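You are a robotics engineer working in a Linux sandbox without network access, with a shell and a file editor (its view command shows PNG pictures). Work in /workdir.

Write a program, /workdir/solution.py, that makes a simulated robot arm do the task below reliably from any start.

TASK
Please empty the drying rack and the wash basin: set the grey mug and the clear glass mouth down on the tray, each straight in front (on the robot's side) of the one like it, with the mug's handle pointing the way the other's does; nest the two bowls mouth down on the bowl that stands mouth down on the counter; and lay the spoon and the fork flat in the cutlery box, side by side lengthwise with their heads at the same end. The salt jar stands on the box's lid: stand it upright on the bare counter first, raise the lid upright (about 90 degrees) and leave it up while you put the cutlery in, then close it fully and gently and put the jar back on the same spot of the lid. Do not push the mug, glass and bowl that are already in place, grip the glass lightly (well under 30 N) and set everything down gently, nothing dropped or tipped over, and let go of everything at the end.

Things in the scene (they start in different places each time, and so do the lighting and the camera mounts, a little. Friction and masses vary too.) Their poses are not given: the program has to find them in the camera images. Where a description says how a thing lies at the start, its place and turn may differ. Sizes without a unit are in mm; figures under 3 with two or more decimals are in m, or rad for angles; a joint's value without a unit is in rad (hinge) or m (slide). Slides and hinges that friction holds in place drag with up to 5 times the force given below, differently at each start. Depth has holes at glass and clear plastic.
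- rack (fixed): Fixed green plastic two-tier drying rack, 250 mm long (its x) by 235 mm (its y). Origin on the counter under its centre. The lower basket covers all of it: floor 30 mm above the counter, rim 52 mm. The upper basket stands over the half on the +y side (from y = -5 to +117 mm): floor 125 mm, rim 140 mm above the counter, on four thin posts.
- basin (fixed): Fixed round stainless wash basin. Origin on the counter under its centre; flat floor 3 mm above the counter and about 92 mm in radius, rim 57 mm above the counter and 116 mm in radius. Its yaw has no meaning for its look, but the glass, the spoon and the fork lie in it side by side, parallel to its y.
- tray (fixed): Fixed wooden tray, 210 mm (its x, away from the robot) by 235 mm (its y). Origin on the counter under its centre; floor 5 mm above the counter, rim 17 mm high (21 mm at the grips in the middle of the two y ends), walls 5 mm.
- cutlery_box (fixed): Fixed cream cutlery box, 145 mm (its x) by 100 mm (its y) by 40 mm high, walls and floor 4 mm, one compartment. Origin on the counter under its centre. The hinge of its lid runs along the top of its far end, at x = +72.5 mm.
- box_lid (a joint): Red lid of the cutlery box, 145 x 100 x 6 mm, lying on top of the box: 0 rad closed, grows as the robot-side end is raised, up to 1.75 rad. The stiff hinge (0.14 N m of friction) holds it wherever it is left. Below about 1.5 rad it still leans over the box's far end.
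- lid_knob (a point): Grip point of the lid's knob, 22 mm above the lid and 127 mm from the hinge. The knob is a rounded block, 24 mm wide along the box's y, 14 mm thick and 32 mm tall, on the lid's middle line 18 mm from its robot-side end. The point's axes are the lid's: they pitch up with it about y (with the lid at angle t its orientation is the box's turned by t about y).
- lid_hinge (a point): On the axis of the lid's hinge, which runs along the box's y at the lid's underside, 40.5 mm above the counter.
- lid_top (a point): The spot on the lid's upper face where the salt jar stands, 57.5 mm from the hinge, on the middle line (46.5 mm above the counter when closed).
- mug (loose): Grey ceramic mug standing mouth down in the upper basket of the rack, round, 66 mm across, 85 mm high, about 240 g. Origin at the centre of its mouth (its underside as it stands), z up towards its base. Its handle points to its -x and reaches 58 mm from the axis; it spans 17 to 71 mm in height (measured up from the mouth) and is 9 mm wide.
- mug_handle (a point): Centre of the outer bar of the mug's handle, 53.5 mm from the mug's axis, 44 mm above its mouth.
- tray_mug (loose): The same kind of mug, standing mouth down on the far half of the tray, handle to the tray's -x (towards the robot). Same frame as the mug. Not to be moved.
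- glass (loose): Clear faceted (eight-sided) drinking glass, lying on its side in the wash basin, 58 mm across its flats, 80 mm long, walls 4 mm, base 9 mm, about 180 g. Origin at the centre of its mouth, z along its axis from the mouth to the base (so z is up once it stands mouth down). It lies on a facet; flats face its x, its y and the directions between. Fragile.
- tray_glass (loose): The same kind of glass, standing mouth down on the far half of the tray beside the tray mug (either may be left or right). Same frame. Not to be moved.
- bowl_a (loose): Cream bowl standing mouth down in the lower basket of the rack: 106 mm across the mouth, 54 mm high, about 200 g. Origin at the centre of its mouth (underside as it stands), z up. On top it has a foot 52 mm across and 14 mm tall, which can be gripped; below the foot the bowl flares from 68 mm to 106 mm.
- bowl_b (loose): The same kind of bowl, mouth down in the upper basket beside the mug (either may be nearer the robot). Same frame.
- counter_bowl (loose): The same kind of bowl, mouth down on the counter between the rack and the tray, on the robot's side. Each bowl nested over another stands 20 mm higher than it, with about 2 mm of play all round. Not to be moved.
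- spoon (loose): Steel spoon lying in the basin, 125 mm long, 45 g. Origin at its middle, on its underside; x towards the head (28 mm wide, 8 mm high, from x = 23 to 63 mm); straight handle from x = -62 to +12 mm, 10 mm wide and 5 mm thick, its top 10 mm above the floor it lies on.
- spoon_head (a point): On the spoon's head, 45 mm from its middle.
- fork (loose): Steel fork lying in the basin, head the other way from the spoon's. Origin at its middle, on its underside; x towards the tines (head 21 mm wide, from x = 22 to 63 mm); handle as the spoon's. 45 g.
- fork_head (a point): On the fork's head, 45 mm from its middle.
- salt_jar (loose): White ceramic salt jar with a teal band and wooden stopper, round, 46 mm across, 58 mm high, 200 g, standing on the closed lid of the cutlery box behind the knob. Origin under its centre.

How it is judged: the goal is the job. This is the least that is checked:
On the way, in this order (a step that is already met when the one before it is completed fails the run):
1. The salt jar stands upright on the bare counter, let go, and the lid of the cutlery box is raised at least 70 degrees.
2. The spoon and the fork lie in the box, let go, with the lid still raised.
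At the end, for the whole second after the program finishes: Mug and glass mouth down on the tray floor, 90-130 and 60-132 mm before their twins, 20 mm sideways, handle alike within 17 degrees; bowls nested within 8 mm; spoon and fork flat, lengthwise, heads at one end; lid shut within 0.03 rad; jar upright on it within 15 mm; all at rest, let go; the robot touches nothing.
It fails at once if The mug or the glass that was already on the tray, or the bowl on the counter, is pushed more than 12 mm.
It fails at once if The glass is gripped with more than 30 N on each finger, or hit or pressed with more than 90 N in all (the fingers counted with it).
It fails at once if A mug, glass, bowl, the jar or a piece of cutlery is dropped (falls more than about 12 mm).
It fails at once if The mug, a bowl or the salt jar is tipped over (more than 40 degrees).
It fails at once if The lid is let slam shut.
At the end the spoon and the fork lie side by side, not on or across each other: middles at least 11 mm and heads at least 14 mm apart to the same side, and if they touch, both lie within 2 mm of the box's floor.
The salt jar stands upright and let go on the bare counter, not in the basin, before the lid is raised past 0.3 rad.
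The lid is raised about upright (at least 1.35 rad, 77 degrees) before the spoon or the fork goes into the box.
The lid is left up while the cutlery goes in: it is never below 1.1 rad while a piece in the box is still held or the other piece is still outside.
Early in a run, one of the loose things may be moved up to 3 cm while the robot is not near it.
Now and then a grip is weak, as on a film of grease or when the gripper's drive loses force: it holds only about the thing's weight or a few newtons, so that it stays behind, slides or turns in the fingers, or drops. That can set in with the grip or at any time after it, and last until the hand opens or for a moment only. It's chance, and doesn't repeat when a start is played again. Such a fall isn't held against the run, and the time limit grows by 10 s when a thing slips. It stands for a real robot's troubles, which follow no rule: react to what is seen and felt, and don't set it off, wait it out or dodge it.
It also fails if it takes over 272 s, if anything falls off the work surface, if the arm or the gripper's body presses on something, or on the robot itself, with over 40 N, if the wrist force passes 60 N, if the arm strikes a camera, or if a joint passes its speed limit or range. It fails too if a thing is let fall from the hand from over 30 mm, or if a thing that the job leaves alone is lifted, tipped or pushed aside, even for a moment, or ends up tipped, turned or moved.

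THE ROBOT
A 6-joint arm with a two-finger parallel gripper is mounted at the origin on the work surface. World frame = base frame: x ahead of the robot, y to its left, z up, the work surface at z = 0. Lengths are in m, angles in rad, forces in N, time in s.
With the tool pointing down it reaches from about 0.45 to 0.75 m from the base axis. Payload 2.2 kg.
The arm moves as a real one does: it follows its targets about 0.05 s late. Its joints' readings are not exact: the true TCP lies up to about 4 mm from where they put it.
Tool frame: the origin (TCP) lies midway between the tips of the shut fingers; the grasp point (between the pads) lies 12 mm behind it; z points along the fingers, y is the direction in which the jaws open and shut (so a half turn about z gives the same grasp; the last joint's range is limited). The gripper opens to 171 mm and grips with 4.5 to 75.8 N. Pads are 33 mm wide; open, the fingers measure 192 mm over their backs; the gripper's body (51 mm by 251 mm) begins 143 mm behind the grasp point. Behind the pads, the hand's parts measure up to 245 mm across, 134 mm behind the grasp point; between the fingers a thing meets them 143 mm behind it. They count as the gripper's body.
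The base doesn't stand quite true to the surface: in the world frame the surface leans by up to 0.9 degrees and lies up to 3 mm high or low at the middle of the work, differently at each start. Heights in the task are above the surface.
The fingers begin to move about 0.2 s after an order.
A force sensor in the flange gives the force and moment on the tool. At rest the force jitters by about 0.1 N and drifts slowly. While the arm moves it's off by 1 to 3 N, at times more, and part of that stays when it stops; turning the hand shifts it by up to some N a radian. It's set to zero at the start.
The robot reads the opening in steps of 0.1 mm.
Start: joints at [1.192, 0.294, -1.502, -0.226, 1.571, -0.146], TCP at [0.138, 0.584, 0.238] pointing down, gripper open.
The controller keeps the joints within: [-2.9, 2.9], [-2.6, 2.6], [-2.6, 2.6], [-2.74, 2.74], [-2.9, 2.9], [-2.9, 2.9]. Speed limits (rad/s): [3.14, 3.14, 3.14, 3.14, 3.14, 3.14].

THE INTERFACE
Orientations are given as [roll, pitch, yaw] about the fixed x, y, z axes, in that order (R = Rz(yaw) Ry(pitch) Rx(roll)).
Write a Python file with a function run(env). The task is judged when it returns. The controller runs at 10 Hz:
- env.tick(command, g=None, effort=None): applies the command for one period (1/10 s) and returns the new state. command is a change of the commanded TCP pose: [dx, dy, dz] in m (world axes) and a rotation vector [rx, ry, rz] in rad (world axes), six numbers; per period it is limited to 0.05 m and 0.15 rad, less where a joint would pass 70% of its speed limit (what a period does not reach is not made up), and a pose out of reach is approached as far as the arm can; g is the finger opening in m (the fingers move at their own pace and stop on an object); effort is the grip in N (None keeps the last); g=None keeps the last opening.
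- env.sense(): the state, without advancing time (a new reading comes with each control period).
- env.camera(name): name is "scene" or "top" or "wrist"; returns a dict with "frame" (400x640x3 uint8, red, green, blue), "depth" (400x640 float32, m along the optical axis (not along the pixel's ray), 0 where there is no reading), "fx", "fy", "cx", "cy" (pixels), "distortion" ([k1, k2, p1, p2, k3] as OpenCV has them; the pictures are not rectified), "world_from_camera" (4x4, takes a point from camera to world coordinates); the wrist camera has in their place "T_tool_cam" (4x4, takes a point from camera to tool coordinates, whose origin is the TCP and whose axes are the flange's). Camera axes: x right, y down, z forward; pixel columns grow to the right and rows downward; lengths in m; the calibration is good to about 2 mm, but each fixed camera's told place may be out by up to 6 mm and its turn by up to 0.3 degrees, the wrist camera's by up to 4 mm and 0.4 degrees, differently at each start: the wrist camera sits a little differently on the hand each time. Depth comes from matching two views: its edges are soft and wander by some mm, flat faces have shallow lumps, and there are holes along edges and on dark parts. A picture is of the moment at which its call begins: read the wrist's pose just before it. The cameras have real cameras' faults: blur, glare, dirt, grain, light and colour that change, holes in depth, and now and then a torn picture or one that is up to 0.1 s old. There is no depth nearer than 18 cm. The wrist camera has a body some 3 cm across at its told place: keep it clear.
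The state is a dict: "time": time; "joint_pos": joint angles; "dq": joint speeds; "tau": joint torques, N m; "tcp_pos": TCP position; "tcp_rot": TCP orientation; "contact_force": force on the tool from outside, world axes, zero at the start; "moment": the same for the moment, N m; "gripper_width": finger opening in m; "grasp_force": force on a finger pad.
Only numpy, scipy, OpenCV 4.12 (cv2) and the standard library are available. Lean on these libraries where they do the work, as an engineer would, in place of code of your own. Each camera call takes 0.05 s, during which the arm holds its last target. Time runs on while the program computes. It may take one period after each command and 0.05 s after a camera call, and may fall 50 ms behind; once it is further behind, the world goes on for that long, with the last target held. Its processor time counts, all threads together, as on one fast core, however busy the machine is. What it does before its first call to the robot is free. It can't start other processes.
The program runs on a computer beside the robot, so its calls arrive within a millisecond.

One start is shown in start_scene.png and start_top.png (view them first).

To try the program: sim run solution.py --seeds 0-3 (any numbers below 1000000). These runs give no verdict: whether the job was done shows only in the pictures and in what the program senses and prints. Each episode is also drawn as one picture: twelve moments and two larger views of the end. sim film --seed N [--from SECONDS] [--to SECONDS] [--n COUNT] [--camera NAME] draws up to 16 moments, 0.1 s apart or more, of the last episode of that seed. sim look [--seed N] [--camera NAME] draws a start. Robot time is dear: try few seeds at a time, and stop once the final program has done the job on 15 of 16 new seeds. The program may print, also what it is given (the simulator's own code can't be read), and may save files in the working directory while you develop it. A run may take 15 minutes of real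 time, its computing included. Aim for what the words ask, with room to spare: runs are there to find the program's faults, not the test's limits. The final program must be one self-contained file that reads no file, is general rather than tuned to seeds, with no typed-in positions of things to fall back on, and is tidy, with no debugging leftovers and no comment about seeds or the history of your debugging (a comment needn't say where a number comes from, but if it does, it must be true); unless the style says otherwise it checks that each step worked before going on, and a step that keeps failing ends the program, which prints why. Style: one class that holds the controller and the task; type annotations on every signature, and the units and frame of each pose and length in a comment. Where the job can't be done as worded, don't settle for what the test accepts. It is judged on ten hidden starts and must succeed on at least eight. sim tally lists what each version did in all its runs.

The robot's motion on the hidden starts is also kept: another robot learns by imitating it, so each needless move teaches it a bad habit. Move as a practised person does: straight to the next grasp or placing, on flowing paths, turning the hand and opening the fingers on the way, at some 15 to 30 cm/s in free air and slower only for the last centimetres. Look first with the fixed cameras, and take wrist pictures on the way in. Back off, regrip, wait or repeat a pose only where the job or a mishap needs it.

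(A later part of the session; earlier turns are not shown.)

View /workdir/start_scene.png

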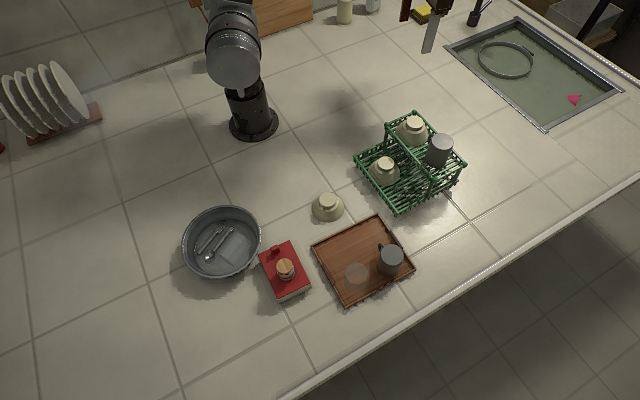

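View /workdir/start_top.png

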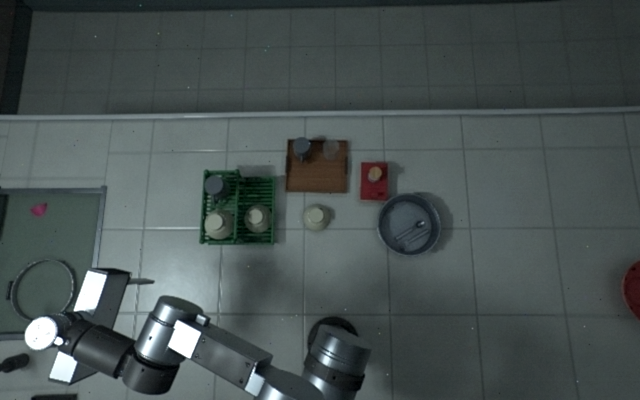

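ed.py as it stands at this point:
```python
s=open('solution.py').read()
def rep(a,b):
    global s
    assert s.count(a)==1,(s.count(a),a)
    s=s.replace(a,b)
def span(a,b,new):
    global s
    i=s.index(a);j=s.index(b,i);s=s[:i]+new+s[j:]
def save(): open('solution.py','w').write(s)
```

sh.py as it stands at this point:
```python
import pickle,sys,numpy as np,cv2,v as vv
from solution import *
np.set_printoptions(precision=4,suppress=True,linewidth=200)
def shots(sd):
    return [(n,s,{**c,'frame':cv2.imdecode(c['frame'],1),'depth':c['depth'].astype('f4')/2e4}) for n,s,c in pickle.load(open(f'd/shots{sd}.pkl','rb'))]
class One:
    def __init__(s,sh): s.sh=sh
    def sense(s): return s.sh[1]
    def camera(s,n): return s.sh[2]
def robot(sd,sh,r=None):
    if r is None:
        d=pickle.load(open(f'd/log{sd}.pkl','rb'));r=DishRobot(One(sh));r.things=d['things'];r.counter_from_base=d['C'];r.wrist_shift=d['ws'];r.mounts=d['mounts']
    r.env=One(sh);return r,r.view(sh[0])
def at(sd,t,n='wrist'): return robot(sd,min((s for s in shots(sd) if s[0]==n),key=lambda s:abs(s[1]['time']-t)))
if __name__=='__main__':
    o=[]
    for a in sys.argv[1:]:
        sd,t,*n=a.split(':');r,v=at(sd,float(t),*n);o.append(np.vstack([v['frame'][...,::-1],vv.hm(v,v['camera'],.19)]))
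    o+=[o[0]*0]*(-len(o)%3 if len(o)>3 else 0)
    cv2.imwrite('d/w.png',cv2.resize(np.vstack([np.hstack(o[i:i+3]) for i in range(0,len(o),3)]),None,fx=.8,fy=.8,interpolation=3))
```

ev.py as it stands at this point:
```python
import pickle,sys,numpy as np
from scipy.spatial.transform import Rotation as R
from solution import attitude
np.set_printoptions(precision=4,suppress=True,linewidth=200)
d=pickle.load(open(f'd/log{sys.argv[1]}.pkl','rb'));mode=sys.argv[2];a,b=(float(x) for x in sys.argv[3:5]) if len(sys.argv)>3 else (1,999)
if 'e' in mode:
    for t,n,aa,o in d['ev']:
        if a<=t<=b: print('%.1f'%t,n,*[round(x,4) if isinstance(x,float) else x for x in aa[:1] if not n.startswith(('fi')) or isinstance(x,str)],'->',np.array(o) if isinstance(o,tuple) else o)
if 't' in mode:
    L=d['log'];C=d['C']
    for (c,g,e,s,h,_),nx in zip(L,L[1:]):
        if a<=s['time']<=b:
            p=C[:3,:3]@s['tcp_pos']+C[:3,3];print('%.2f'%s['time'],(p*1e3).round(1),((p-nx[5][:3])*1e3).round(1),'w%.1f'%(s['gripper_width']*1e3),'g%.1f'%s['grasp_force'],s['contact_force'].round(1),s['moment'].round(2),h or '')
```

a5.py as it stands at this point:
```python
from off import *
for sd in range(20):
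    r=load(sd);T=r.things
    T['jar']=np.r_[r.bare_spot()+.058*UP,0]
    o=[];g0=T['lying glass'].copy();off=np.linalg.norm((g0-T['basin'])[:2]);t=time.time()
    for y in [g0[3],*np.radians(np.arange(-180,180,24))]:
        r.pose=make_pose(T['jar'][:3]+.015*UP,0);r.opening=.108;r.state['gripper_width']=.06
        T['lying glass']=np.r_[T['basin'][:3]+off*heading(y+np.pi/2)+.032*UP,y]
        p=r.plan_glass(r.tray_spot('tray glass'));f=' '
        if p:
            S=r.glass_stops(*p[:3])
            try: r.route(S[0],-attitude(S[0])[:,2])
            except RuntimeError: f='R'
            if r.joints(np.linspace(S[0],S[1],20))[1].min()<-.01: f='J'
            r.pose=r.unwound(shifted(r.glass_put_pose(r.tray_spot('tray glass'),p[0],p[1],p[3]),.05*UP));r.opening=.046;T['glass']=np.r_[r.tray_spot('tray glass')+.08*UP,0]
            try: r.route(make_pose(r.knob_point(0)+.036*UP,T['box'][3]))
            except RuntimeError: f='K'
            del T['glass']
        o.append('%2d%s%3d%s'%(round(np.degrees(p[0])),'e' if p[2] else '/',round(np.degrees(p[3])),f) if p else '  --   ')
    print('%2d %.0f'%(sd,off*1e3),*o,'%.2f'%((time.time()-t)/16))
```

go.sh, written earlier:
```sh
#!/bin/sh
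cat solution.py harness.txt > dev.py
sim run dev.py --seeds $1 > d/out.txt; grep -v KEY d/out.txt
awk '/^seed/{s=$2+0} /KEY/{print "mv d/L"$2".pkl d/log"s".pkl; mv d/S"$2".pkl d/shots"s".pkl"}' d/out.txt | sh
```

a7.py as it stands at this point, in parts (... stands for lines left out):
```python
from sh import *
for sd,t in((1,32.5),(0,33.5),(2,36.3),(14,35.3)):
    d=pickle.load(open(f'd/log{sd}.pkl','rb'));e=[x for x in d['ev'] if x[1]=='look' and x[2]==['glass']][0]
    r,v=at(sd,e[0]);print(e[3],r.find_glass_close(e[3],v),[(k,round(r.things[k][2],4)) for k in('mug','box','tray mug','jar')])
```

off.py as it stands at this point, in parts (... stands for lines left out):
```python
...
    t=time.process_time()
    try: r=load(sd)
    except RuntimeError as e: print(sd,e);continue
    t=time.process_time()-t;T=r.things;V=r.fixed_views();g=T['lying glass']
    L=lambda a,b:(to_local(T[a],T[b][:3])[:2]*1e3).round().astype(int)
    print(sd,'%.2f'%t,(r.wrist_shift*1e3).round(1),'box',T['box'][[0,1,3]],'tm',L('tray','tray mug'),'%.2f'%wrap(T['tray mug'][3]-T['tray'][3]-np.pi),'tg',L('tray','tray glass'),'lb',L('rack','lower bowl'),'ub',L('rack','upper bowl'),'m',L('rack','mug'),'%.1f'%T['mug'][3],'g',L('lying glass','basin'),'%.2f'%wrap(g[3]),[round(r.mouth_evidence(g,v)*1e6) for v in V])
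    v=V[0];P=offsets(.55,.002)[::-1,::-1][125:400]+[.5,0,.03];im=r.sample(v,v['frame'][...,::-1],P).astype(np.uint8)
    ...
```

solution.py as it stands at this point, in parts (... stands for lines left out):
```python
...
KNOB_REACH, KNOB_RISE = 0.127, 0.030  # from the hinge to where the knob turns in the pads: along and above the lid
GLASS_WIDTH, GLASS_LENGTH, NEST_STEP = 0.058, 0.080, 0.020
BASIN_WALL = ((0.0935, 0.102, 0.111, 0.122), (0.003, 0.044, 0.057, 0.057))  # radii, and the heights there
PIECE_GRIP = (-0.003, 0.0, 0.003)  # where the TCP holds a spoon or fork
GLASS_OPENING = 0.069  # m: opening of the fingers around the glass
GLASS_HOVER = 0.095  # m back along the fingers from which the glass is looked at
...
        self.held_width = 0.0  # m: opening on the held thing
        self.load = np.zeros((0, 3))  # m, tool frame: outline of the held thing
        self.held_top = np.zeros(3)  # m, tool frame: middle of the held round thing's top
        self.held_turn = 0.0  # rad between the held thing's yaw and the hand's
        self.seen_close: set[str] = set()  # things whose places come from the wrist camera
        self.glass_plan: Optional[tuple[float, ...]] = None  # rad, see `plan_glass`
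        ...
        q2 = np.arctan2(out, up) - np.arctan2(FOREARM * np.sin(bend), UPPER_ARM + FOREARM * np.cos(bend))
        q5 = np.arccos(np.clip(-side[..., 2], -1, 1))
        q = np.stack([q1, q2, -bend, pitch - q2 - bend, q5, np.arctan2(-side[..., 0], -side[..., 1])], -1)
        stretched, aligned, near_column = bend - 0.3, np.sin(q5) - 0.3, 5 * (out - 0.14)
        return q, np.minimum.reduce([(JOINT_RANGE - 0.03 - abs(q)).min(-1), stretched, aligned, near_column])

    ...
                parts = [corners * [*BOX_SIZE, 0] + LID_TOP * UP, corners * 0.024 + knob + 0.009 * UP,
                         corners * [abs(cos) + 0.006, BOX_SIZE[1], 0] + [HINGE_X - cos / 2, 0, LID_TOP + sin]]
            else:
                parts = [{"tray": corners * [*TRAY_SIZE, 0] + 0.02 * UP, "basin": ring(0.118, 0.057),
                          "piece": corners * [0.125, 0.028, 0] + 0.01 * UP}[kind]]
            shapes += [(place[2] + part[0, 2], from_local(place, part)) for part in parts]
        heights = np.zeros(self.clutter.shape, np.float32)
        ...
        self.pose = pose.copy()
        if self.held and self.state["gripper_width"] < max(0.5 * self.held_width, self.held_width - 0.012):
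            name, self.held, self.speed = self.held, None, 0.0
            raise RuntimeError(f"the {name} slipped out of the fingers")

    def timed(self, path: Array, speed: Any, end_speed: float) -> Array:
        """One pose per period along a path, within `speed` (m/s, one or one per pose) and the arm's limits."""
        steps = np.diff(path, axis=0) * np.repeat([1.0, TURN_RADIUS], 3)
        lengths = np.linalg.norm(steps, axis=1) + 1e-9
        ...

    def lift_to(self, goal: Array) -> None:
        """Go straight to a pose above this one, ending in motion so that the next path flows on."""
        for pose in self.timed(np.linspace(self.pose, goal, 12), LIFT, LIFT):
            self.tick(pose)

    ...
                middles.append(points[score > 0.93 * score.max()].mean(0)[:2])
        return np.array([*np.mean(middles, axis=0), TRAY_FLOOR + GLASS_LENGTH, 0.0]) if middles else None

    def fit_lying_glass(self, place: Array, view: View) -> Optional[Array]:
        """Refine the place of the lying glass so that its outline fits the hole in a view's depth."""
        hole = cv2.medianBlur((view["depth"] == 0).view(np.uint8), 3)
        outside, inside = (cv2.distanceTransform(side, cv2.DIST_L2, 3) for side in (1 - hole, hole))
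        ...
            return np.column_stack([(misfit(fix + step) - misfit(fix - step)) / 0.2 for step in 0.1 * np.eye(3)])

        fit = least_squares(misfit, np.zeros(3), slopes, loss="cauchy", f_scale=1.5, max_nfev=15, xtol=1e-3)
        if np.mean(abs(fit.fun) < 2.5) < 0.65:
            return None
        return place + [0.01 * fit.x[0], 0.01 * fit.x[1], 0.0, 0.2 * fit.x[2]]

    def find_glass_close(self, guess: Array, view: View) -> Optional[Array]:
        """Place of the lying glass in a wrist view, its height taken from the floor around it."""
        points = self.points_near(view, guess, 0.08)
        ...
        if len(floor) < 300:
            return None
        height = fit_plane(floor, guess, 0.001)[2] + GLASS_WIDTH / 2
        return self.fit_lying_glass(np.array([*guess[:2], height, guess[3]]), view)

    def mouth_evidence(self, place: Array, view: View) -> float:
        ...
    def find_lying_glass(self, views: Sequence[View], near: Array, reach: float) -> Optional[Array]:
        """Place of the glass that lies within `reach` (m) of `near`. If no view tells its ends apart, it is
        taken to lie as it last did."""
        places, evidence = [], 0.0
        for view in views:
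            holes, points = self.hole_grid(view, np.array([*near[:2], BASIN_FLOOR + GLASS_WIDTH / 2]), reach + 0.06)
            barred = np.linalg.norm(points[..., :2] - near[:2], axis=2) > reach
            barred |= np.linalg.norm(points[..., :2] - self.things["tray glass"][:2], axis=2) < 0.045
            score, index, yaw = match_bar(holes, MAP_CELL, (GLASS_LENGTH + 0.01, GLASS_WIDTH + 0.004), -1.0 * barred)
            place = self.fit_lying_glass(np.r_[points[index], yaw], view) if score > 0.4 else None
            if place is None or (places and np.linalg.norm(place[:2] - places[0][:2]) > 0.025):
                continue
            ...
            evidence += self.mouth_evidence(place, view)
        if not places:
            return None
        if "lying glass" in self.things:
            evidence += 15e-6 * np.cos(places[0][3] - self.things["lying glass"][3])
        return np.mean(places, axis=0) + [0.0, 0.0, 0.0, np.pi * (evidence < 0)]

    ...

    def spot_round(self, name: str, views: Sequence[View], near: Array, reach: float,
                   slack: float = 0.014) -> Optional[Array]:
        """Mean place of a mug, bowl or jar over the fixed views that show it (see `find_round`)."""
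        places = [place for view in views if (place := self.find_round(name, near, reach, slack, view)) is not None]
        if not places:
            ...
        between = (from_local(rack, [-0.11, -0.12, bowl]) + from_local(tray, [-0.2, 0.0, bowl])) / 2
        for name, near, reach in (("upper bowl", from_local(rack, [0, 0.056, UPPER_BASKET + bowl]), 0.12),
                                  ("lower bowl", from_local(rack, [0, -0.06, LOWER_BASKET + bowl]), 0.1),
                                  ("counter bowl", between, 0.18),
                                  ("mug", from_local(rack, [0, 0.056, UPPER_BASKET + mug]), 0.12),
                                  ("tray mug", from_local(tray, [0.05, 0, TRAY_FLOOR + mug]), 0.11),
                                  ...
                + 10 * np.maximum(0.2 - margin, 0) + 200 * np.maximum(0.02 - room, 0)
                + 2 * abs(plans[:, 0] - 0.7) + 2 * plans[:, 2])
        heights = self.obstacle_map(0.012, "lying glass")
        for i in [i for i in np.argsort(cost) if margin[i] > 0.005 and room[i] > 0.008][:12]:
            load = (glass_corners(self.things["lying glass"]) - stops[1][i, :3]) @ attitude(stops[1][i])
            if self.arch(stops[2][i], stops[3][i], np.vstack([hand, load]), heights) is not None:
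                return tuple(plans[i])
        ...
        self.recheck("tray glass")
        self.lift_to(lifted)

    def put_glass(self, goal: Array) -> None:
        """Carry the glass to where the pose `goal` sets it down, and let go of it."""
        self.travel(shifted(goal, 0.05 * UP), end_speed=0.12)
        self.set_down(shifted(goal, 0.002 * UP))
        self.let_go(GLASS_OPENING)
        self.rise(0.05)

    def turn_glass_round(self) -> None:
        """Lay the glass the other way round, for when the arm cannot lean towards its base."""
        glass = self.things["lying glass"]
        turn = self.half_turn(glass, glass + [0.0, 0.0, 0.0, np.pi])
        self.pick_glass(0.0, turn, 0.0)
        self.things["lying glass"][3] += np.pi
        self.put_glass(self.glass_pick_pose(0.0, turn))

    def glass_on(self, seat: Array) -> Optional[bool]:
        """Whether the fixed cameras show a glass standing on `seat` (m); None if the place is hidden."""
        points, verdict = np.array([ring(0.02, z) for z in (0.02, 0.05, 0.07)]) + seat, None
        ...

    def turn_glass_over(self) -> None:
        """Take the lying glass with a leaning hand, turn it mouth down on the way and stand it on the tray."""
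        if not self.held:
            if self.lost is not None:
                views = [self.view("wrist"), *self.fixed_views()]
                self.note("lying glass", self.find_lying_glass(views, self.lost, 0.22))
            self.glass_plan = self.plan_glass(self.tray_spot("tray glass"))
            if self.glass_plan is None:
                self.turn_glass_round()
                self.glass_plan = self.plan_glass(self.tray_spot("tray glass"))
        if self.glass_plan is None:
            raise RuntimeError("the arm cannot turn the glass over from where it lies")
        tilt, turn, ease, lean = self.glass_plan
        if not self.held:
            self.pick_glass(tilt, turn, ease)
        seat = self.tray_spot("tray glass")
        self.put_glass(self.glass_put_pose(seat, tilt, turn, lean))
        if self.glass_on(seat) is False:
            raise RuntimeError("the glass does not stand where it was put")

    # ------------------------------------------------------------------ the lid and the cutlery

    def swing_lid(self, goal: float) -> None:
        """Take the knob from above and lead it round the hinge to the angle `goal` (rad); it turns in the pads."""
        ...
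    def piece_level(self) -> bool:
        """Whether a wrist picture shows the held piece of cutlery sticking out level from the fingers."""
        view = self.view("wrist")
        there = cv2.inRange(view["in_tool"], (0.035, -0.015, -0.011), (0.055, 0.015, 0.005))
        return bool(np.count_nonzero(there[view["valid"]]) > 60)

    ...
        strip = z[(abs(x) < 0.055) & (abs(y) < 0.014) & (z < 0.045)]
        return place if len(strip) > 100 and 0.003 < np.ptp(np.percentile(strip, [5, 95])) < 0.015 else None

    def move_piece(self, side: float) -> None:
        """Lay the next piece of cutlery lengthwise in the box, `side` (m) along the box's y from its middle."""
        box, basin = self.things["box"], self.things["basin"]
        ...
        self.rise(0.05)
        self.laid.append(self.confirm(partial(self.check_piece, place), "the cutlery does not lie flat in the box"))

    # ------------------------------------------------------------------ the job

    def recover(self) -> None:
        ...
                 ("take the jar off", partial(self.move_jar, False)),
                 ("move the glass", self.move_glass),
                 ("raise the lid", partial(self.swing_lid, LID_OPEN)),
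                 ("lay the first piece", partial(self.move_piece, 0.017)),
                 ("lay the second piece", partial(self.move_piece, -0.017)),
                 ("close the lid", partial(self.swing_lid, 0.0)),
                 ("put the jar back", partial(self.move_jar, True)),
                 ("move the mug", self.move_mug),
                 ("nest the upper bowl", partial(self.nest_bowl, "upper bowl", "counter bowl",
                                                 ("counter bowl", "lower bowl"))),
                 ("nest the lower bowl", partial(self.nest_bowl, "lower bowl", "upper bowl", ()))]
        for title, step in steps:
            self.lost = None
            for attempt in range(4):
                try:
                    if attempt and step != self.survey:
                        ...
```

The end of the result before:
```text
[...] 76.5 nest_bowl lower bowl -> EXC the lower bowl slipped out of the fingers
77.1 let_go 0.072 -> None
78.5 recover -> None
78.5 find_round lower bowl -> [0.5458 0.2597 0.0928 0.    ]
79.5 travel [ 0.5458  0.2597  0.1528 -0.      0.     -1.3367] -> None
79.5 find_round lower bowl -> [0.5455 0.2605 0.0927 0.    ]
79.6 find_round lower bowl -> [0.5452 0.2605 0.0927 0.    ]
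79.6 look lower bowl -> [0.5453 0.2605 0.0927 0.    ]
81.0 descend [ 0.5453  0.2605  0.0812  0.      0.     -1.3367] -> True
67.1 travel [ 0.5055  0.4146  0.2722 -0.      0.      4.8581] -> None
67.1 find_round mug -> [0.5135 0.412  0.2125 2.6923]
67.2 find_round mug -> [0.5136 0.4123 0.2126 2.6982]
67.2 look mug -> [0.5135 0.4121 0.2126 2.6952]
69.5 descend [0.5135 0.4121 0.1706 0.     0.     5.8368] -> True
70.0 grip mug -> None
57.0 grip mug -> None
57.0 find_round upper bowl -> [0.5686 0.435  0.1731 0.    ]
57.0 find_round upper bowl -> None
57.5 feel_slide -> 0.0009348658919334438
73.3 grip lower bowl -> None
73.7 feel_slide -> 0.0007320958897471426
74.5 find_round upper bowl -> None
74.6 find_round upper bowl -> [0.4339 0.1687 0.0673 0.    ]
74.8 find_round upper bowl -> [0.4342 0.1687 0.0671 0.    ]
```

```bash
cd /workdir; python3 - <<'E'
from ed import *
rep('''    def fit_lying_glass(self, place: Array, view: View) -> Optional[Array]:
        """Refine the place of the lying glass so that its outline fits the hole in a view's depth."""''','''    def fit_lying_glass(self, place: Array, view: View) -> tuple[Array, float]:
        """The place near `place` where the lying glass's outline fits the hole in a view's depth, and the share
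        of the outline that does fit."""''')
span("        if np.mean(abs(fit.fun) < 2.5)","    def find_glass_close",'''        tolerance = 0.004 * view["fx"] / np.linalg.norm(view["camera"][:3, 3] - place[:3])  # pixels
        return place + [0.01 * fit.x[0], 0.01 * fit.x[1], 0.0, 0.2 * fit.x[2]], float(np.mean(abs(fit.fun) < tolerance))

''')
rep('''        return self.fit_lying_glass(np.array([*guess[:2], height, guess[3]]), view)''','''        place, share = self.fit_lying_glass(np.array([*guess[:2], height, guess[3]]), view)
        return place if share > 0.72 else None''')
rep("        places, evidence = [], 0.0\n","        fits = []\n")
span("            place = self.fit_lying_glass(np.r_","        if \"lying glass\" in self",'''            if score > 0.4:
                fits.append((*self.fit_lying_glass(np.r_[points[index], yaw], view), view))
        shares = [share for _, share, _ in fits]
        if max(shares, default=0.0) < 0.7:
            return None
        best, places, evidence = fits[int(np.argmax(shares))][0], [], 0.0
        for place, share, view in fits:
            place[3] = best[3] + wrap(2 * (place[3] - best[3])) / 2
            if share > 0.65 and np.linalg.norm(place[:2] - best[:2]) < 0.02 and abs(place[3] - best[3]) < 0.2:
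                places.append(place)
                evidence += self.mouth_evidence(place, view)
''')
rep("np.cos(places[0][3] - self","np.cos(best[3] - self")
span('''        """Mean place of a mug, bowl or jar over''',"    def note(",'''        """Mean place of a mug, bowl or jar over the fixed views that show it (see `find_round`). A handle is
        taken from the steepest view, as soft edges look like one from the side."""
        steepest = np.argsort([np.linalg.norm(view["camera"][:2, 3] - near[:2]) / view["camera"][2, 3] for view in views])
        places = [place for i in steepest if (place := self.find_round(name, near, reach, slack, views[i])) is not None]
        if not places:
            return None
        places = np.array([place for place in places if np.linalg.norm(place[:3] - places[0][:3]) < 0.025])
        return np.array([*places[:, :3].mean(0), next((yaw for yaw in places[:, 3] if np.isfinite(yaw)), 0.0)])

''')
rep('''    def put_glass(self, goal: Array) -> None:
        """Carry the glass to where the pose `goal` sets it down, and let go of it."""
        self.travel(shifted(goal, 0.05 * UP)''','''    def put_glass(self, goal: Array, gap: float) -> None:
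        """Carry the glass to `gap` (m) over where the pose `goal` sets it down, do so, and let go of it."""
        self.travel(shifted(goal, gap * UP)''')
rep("tilt, turn, lean))\n        if self.glass_on","tilt, turn, lean), 0.05)\n        if self.glass_on")
span('''        turn = self.half_turn(glass,''',"    def glass_on",'''        if not self.held:
            self.held_turn = self.half_turn(glass, glass + [0.0, 0.0, 0.0, np.pi])
            self.pick_glass(0.0, self.held_turn, 0.0)
            self.rise(0.04)
        glass = self.things["lying glass"] + [0.0, 0.0, 0.0, np.pi]
        point = from_local(glass, [self.glass_grip(0.0), 0.0, 0.0])
        self.put_glass(self.glass_grasp(point, glass[3], 0.0, self.held_turn), 0.08)
        self.things["lying glass"] = glass

''')
span('''            if self.glass_plan is None:
                self.turn_glass_round()''','''        if self.glass_plan is None:
            raise''','''        if self.glass_plan is None:
            self.turn_glass_round()
            self.glass_plan = self.plan_glass(self.tray_spot("tray glass"))
''')
rep("np.linspace(self.pose, goal, 12), LIFT, LIFT)","np.linspace(self.pose, goal, 12), LIFT, 0.11)")
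rep('''slipped out of the fingers")
''','''slipped out of the fingers")
        if self.held and self.state["grasp_force"] < 0.75 * self.effort:  # the grip is giving way: press harder
            self.effort = 19.0 if self.held == "lying glass" else 36.0
''')
save()
E
cat > a10.py <<'E'
from sh import *
import glob
class Seq:
    def __init__(s,S): s.S=S;s.i=0
    def sense(s): return s.S[0][1]
    def camera(s,n): s.i+=1;return s.S[s.i-1][2]
for f in sorted(glob.glob('d/shots*.pkl')):
    sd=f[7:-4];d=pickle.load(open(f'd/log{sd}.pkl','rb'));e=[x[3] for x in d['ev'] if x[1]=='look' and x[2]==['mug']];g=[x[3] for x in d['ev'] if x[1]=='look' and x[2]==['glass']]
    r=DishRobot(Seq(shots(sd)[:9]));sh=[];f0=r.fit_lying_glass;r.fit_lying_glass=lambda *a:(o:=f0(*a),sh.append(round(o[1],2)))[0];r.survey()
    print(sd,sh,'%.2f'%wrap(r.things['lying glass'][3]-g[0][3]) if g else '', e and '%.2f %.2f'%(e[0][3],wrap(r.things['mug'][3]-e[0][3])))
E
python3 a10.py; python3 ev.py 19 t 11.7 12.4; python3 off.py | grep -c 'not'
```

```text
0 [0.93, 1.0] 0.00 -2.71 -0.04
1 [1.0, 1.0] -0.00 2.30 -0.02
14 [0.93, 1.0] 0.02 2.32 -0.10
17 [0.95, 1.0] 0.01 []
18 [0.97, 1.0] 0.02 -2.75 -0.06
19 [1.0, 1.0] 0.01 2.70 -0.13
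2 [1.0, 0.93] 0.02 2.05 -0.08
20 [0.95, 0.93] 0.02 -1.99 -0.20
21 [1.0, 0.95] 0.00 3.01 -0.12
22 [0.95, 1.0] 0.00 -2.30 0.02
23 [1.0, 0.95] 0.01 -2.89 -0.04
24 [1.0, 0.93] 0.01 2.99 -0.16
25 [0.95, 1.0] 0.01 2.49 -0.13
26 [1.0, 0.93] 0.00 -2.76 -0.09
27 [1.0, 0.93] 0.00 -1.84 0.01
8 [1.0, 1.0] -0.00 -2.74 0.01
11.76 [ 552.9 -181.1   72. ] [ 0.6 -0.2  0.4] w45.3 g20.0 [ 1.5 -0.7 -0.7] [-0.05 -0.05  0.  ] 
11.96 [ 551.5 -180.6   72.3] [-0.8  0.4 -2.9] w45.3 g13.9 [ 0.3 -1.6 -2.1] [-0.08  0.09  0.01] jar
12.06 [ 550.2 -179.8   77. ] [-2.2  1.2 -6.7] w45.3 g13.9 [-0.8 -0.5 -4.9] [-0.04  0.14  0.01] jar
12.16 [ 551.7 -180.4   89.9] [-0.6  0.6 -6.7] w45.1 g13.9 [ 1.2 -0.2 -2.7] [-0.05  0.04 -0.01] jar
12.31 [ 556.2 -182.6  101.9] [ 3.9 -1.7  7.1] w42.1 g13.9 [ 1.8 -1.2  1.6] [-0.18 -0.04 -0.01] jar
0
```

```bash
cd /workdir; sed -i 's/for attempt in range(4)/for attempt in range(5)/' solution.py
python3 - <<'E'
h=open('h.bak').read()
h=h.replace('''        st=s.env.tick(c,g,e)''','''        if not hasattr(s,'plan'):
            k=int(abs([c for n,_,c in s.shots if n=='top'][0]['world_from_camera'][0][3])*1e6)
            s.plan={247089:{'jar':9,'piece':9,'upper bowl':13,'knob':10},244640:{'lying glass':14,'piece':13,'lower bowl':10,'mug':16},239050:{'lying glass':8,'piece':17,'mug':7,'upper bowl':8}}.get(k,{});s.n=0;s.o=0
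            if k==247089:
                pg=s.r.plan_glass; cnt=[]; s.r.plan_glass=lambda x:(cnt.append(1),pg(x) if len(cnt)>1 else None)[1]
        s.n=s.n+1 if s.r.held else 0
        if s.plan.get(s.r.held)==s.n: del s.plan[s.r.held]; s.o=3; s.w=s.r.held_width+.012; print('INJECT',s.r.held,s.r.pose[:3])
        if s.o: s.o-=1; g=s.w
        st=s.env.tick(c,g,e)''')
open('harness.txt','w').write(h);open('h.inj','w').write(h)
E
./go.sh 3-5; cp h.bak harness.txt; python3 rp.py 3 4 5
```

View /workdir/d/w.png

```text
seed 3: stopped at 51.73 s: the force at the wrist passed 60 N (51.73 s, 0.33 s of it while the program computed)
  peaks (forces smoothed over 0.04 s; joint_speed as a share of its limit): {'wrist_N': 66.02, 'joint_speed': 0.53}
  printed:
    INJECT lying glass [ 0.4136 -0.3281  0.0913]
    14.0 s, move the glass: there is no clear path
    14.5 s, move the glass: there is no clear path
    14.7 s, move the glass: the lying glass slipped out of the fingers
    INJECT piece [ 0.5144 -0.2003  0.1176]
    46.8 s, lay the first piece: the piece slipped out of the fingers
seed 4: ran (16.39 s, 0.19 s of it while the program computed)
  peaks (forces smoothed over 0.04 s; joint_speed as a share of its limit): {'wrist_N': 6.31, 'joint_speed': 0.28}
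  printed:
    INJECT jar [ 0.6049 -0.271   0.1167]
    13.1 s, move the glass: there is no clear path
    13.6 s, move the glass: there is no clear path
    14.1 s, move the glass: there is no clear path
    14.6 s, move the glass: there is no clear path
    15.1 s, move the glass: there is no clear path
    Stopped: could not move the glass.
seed 5: stopped at 41.83 s: the force at the wrist passed 60 N (41.83 s, 0.29 s of it while the program computed)
  peaks (forces smoothed over 0.04 s; joint_speed as a share of its limit): {'wrist_N': 61.15, 'joint_speed': 0.59}
  printed:
    INJECT lying glass [ 0.5098 -0.2296  0.138 ]
    15.6 s, move the glass: the lying glass slipped out of the fingers
    INJECT piece [ 0.5031 -0.272   0.1205]
    38.1 s, lay the first piece: the piece slipped out of the fingers
    41.8 s, lay the first piece: the fingers met something on the way to the cutlery
seed 3 drawn, picture: /workdir/pics/film_48_3.png
seed 4 drawn, picture: /workdir/pics/film_48_4.png
seed 5 drawn, picture: /workdir/pics/film_48_5.png
3 run
3 touch j-1 g-3 g-4 | early [] lid [1.575] none [] F [(25.5, 'lying glass', 9), (38.3, None, 12), (39.4, 'knob', 12)]
    mug [-73 263 120] -1.48 bowls [ 60 245 126] [164 126  29] jar [  24. -122.]
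4 touch j+4 | early [] lid [] none [] F []
5 touch j-0 g-4 | early [41.8] lid [1.565] none [] F [(15.7, 'lying glass', 11), (27.0, None, 10), (29.8, None, 11), (31.1, 'knob', 11), (41.8, None, 44)]
    mug [-248  234  120] 1.21 bowls [131 322 124] [ 80 200  31] jar [  30. -116.]
```

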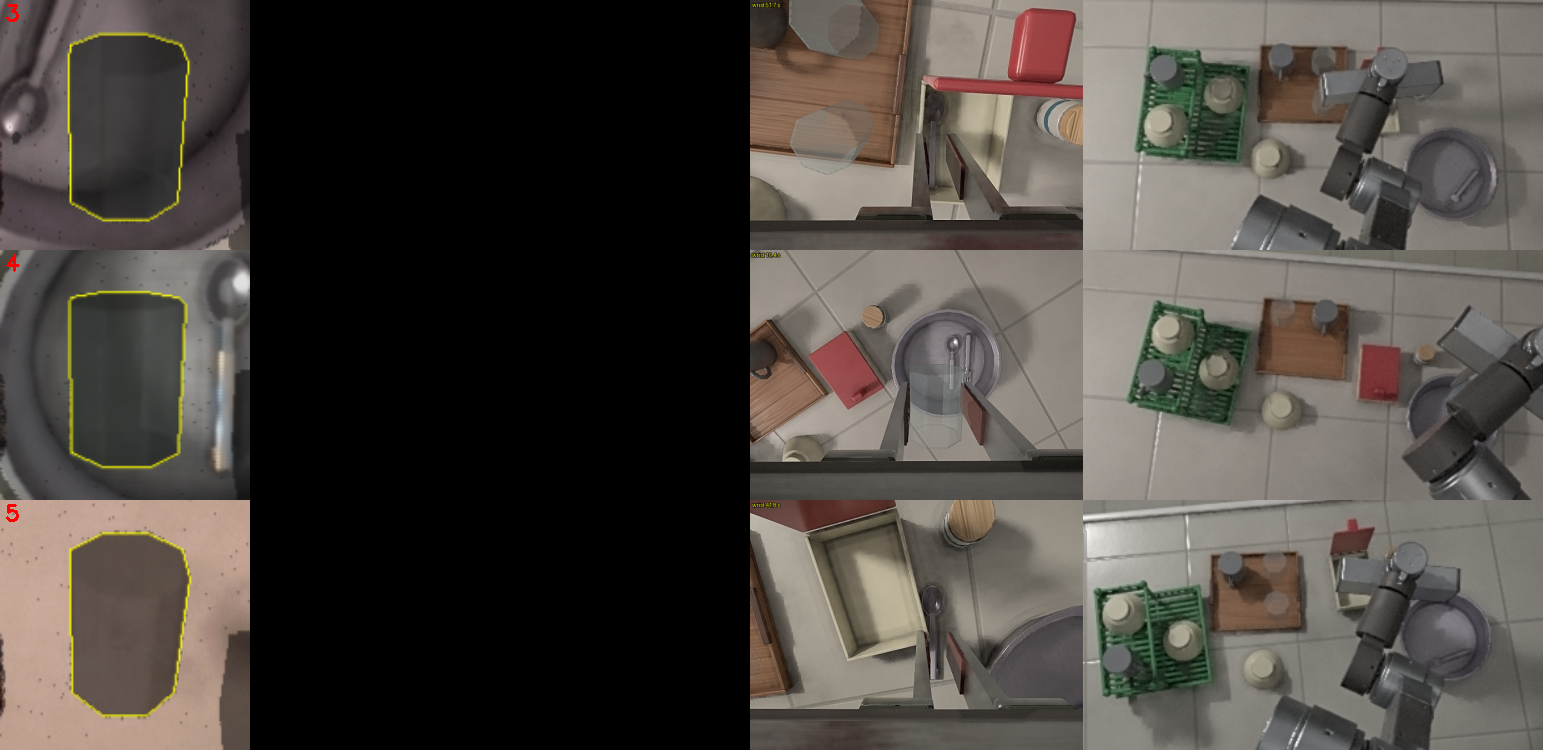

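```bash
cd /workdir; python3 ev.py 3 e 9 40 | grep -e plan -e look -e EXC -e lying_glass\ - | grep -v fit_; cat > a11.py <<'E'
from sh import *
d=pickle.load(open('d/log3.pkl','rb'));r,v=at(3,11)
e=[x for x in d['ev'] if x[1]=='travel' and isinstance(x[3],str)][0];p=[l[5] for l in d['log'] if l[3]['time']>e[0]][0]
print(p,r.joints(p),r.unwound(e[2][0]),r.joints(e[2][0]))
E
python3 a11.py
```

```text
9.9 plan_glass [ 0.5571 -0.0363  0.0027] -> None
[ 0.4136 -0.3281  0.1044  0.      0.     -0.7164] (array([-0.8474,  0.2913, -2.0653, -0.7951,  1.5837, -0.1309]), np.float64(0.5047070135374394)) [ 0.4    -0.3162  0.1044  0.      0.     -3.858 ] (array([-0.8521,  0.2448, -2.132 , -0.8152,  1.5837,  3.006 ]), np.float64(-0.13599076550509315))
Traceback (most recent call last):
  File "/workdir/ev.py", line 8, in <module>
    if a<=t<=b: print('%.1f'%t,n,*[round(x,4) if isinstance(x,float) else x for x in aa[:1] if not n.startswith(('fi')) or isinstance(x,str)],'->',np.array(o) if isinstance(o,tuple) else o)
                                                                                                                                                   ~~~~~~~~^^^
ValueError: setting an array element with a sequence. The requested array has an inhomogeneous shape after 1 dimensions. The detected shape was (2,) + inhomogeneous part.
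```

```bash
cd /workdir; sed -i "s/np.array(o) if isinstance(o,tuple) else o/np.array(o) if n=='plan_glass' else o/" ev.py; python3 - <<'E'
from ed import *
rep('''        for i in [i for i in np.argsort(cost) if margin[i] > 0.005 and room[i] > 0.008][:12]:
''','''        cost[(margin < 0.005) | (room < 0.008)] = np.inf
        best_leans = cost.reshape(len(grasps), -1).argsort(1)[:, :2]
        shortlist = (best_leans + len(leans) * np.arange(len(grasps))[:, None]).ravel()
        for i in [i for i in shortlist[np.argsort(cost[shortlist])] if np.isfinite(cost[i])]:
''')
rep("bend - 0.3, np.sin(q5)","0.4 * (bend - 0.25), np.sin(q5)")
span('''        """Lay the glass the other way round''',"    def glass_on",'''        """Lay the glass about the other way round, for when the arm cannot lean towards its base."""
        def laid_again(swing: float, turn: float) -> Array:
            """The pose that lays the glass down again, swung about the vertical by `swing` (rad)."""
            place = self.things["lying glass"] + [0.0, 0.0, 0.0, swing]
            return self.glass_grasp(from_local(place, [self.glass_grip(0.0), 0.0, 0.0]), place[3], 0.0, turn)

        turns = (self.held_turn,) if self.held else (0.0, np.pi)
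        ways = [(swing, turn) for swing in (2.75, -2.75) for turn in turns]
        swing, self.held_turn = ways[self.cheapest(np.array([laid_again(0.0, turn) for _, turn in ways]),
                                                   np.array([laid_again(*way) for way in ways]))]
        if not self.held:
            self.pick_glass(0.0, self.held_turn, 0.0)
            self.rise(0.04)
        self.put_glass(laid_again(swing, self.held_turn), 0.08)
        self.things["lying glass"][3] += swing

''')
span("    def move_piece(","    # ------------------------------------------------------------------ the job",'''    def piece_way(self, piece: Array) -> tuple[float, float]:
        """The hand's turn from the heading of the piece at a place, and the heading for its head in the box (rad)."""
        box = self.things["box"]
        heads = (self.head_yaw,) if self.laid else (box[3], box[3] + np.pi)
        ways = [(turn, head) for turn in (0.0, np.pi) for head in heads]
        return ways[self.cheapest(np.array([make_pose(piece, piece[3] + turn) for turn, _ in ways]),
                                  np.array([make_pose(box, head + turn) for turn, head in ways]))]

    def piece_hold(self, piece: Array) -> tuple[float, float, float]:
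        """Where the TCP goes (x, y in the piece's frame) and the opening (m), so that the fingers miss all walls."""
        x, y, z = to_local(piece, self.points_near(self.wrist_view, piece, 0.07)).T
        for opening, aside in ((0.024, 0.0), (0.018, 0.0), (0.018, 0.0025), (0.018, -0.0025)):
            for along in (-0.003, -0.016, -0.03):
                under = (abs(x - along) < PAD_HALF + 0.004) & (abs(y - aside) < opening / 2 + FINGER + 0.003)
                if np.count_nonzero(under & (z > 0.016) & (z < 0.07)) < 8:
                    return along, aside, opening
        raise RuntimeError("there is no room for the fingers beside the cutlery")

    def pick_piece(self) -> None:
        """Take the next piece of cutlery by its handle and lift it."""
        piece = self.next_piece
        self.opening = 0.09
        self.travel(make_pose(piece[:3] + 0.1 * UP, piece[3] + self.piece_way(piece)[0]))
        piece = self.next_piece = self.look(partial(self.find_piece, piece, 0.05), "cutlery")
        if self.first_heading is None:
            self.first_heading = piece[3]
        self.held_turn, self.head_yaw = self.piece_way(piece)
        self.held_along, aside, self.opening = self.piece_hold(piece)
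        grasp = make_pose(from_local(piece, [self.held_along, aside, TIP_GAP]), piece[3] + self.held_turn)
        if not self.descend(grasp, LIFT):
            raise RuntimeError("the fingers met something on the way to the cutlery")
        ends = np.sign(ring(1.0, 0.0, 4)) * [0.063, 0.014, 0.0]
        self.grip("piece", 0.010, 18.0, from_local(piece, np.vstack([ends, ends / 2])))
        self.rise(0.03)
        if not any(self.piece_level() for _ in range(2)):
            self.put_back(shifted(grasp, 0.003 * UP), "the cutlery has turned in the fingers")

    def fell_into_place(self, piece: Array) -> bool:
        """Whether a piece that slipped out lies as wanted: lengthwise in a free half of the box, heads alike."""
        box = self.things["box"]
        x, y, _ = to_local(box, piece[:3])
        head = self.head_yaw if self.laid else piece[3] - wrap(2 * (piece[3] - box[3])) / 2
        apart = all(abs(to_local(box, other[:3])[1] - y) > 0.027 for other in self.laid)
        if abs(x) < 0.012 and 0.012 < abs(y) < 0.04 and abs(wrap(piece[3] - head)) < 0.14 and apart:
            self.head_yaw = head
            return True
        return False

    def move_piece(self) -> None:
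        """Lay the next piece of cutlery lengthwise in a free half of the box."""
        box, basin = self.things["box"], self.things["basin"]
        if not self.held:
            if self.lost is not None:
                self.next_piece = self.confirm(partial(self.find_piece, self.lost, 0.12), "the cutlery is not in sight")
                if self.fell_into_place(self.next_piece):
                    self.laid.append(self.next_piece)
                    return
            elif self.laid:  # look on the side of the basin away from the glass, for a head the other way
                self.next_piece = np.r_[2 * basin[:2] - self.glass_start[:2], basin[2], self.first_heading + np.pi]
            self.pick_piece()
        side = -np.sign(to_local(box, self.laid[0][:3])[1]) if self.laid else 1.0
        place = np.array([*from_local(box, [0.0, 0.017 * side, BOX_FLOOR]), self.head_yaw])
        goal = make_pose(from_local(place, [self.held_along, 0.0, TIP_GAP]), self.head_yaw + self.held_turn)
        self.travel(shifted(goal, 0.058 * UP), end_speed=0.06)
        self.set_down(goal, 0.06, 0.0005)  # any lower, and the fingertips would drag on the floor as they open
        self.let_go(0.021)
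        self.rise(0.05)
        self.laid.append(self.confirm(partial(self.check_piece, place), "the cutlery does not lie flat in the box"))

''')
rep("PIECE_GRIP = (-0.003, 0.0, 0.003)  # where the TCP holds a spoon or fork","TIP_GAP = 0.003  # between the fingertips and the floor under a spoon or fork")
rep("partial(self.move_piece, 0.017)","self.move_piece");rep("partial(self.move_piece, -0.017)","self.move_piece")
rep("        self.held_turn = 0.0 ","        self.held_along = 0.0  # m from the held cutlery's middle towards its head, to the TCP\n        self.held_turn = 0.0 ")
rep('''        there = cv2.inRange(view["in_tool"], (0.035, -0.015, -0.011), (0.055, 0.015, 0.005))''','''        end = 0.0625 - self.held_along * np.cos(self.held_turn)
        there = cv2.inRange(view["in_tool"], (end - 0.025, -0.015, -0.011), (end, 0.015, 0.005))''')
rep('''"basin": ring(0.118, 0.057),
                          "piece": corners * [0.125, 0.028, 0] + 0.01 * UP}''','''"basin": ring(0.118, 0.057)}''')
save()
E
cat > a5.py <<'E'
from off import *
import collections
rng=np.random.default_rng(int(sys.argv[1]));C=collections.Counter();tm=[]
for sd in range(20):
  r=load(sd);T0=r.things
  for k in range(14):
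    T=r.things={n:p.copy() for n,p in T0.items()}
    for grp in (('basin',),('tray','tray mug','tray glass'),('rack','mug','upper bowl','lower bowl'),('counter bowl',),tuple(T)):
        d=rng.uniform(-.008,.008,2)
        for n in grp:T[n][:2]+=d
    T['jar']=np.r_[r.bare_spot()+.058*UP,0];y=rng.uniform(-np.pi,np.pi)
    r.pose=make_pose(T['jar'][:3]+.015*UP,0);r.opening=.108;r.state['gripper_width']=.058;r.held=None
    g=T['lying glass']=np.r_[T['basin'][:3]+rng.uniform(.037,.047)*heading(y+np.pi/2)+.032*UP,y]
    t=time.process_time();p=r.plan_glass(r.tray_spot('tray glass'));tm.append(time.process_time()-t);f='ok'
    if not p:
        ok=[]
        for sw in(2.75,-2.75): g[3]=y+sw;ok.append(bool(r.plan_glass(r.tray_spot('tray glass'))))
        C['fallback',tuple(ok)]+=1;continue
    try:
        S=r.glass_stops(*p[:3]);f='hover';r.route(S[0],-attitude(S[0])[:,2])
        g+=rng.normal(0,[.0025,.0025,.001,.015]);H=S[0];S=r.glass_stops(*p[:3])
        f='desc';r.timed(np.linspace(H,S[1],20),.1,0);f='lift';r.timed(np.linspace(S[1],S[2],20),.1,0)
        r.load=(glass_corners(g)-S[1][:3])@attitude(S[1]);r.held='lying glass';r.opening=0;r.pose=S[2];P=r.unwound(r.glass_put_pose(r.tray_spot('tray glass'),p[0],p[1],p[3]))
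        f='carry';r.route(shifted(P,.05*UP));r.held=None;r.opening=.046;r.state['gripper_width']=.069
        r.pose=shifted(P,.05*UP);T['glass']=np.r_[r.tray_spot('tray glass')+.08*UP,0];del T['lying glass']
        f='knob';r.route(make_pose(r.knob_point(0)+.036*UP,T['box'][3]))
        f='lidup';r.lid_angle=1.6;K=make_pose(r.knob_point(1.66)+.036*UP,T['box'][3]);r.pose=K;r.route(make_pose(T['basin'][:3]+.1*UP,0))
        f='lidback';r.pose=make_pose(T['box'][:3]+.057*UP,0);r.route(K);f='ok'
    except RuntimeError: print(sd,f,np.degrees(p),y)
    C[f]+=1
print(C,np.mean(tm),max(tm))
E
for i in 1 2 3; do OMP_NUM_THREADS=1 python3 a5.py $i & done; wait
```

```text
Counter({'ok': 272, ('fallback', (False, True)): 6, ('fallback', (True, True)): 2}) 0.0875713828428572 0.14365619000000152
Counter({'ok': 268, ('fallback', (False, True)): 8, ('fallback', (True, True)): 4}) 0.08748517117142864 0.15097960599999993
10 carry [ 18.      0.     14.324 230.   ] 1.9587502267624082
Counter({'ok': 272, ('fallback', (True, True)): 4, ('fallback', (False, True)): 3, 'carry': 1}) 0.08709512137857141 0.1786955110000008
```

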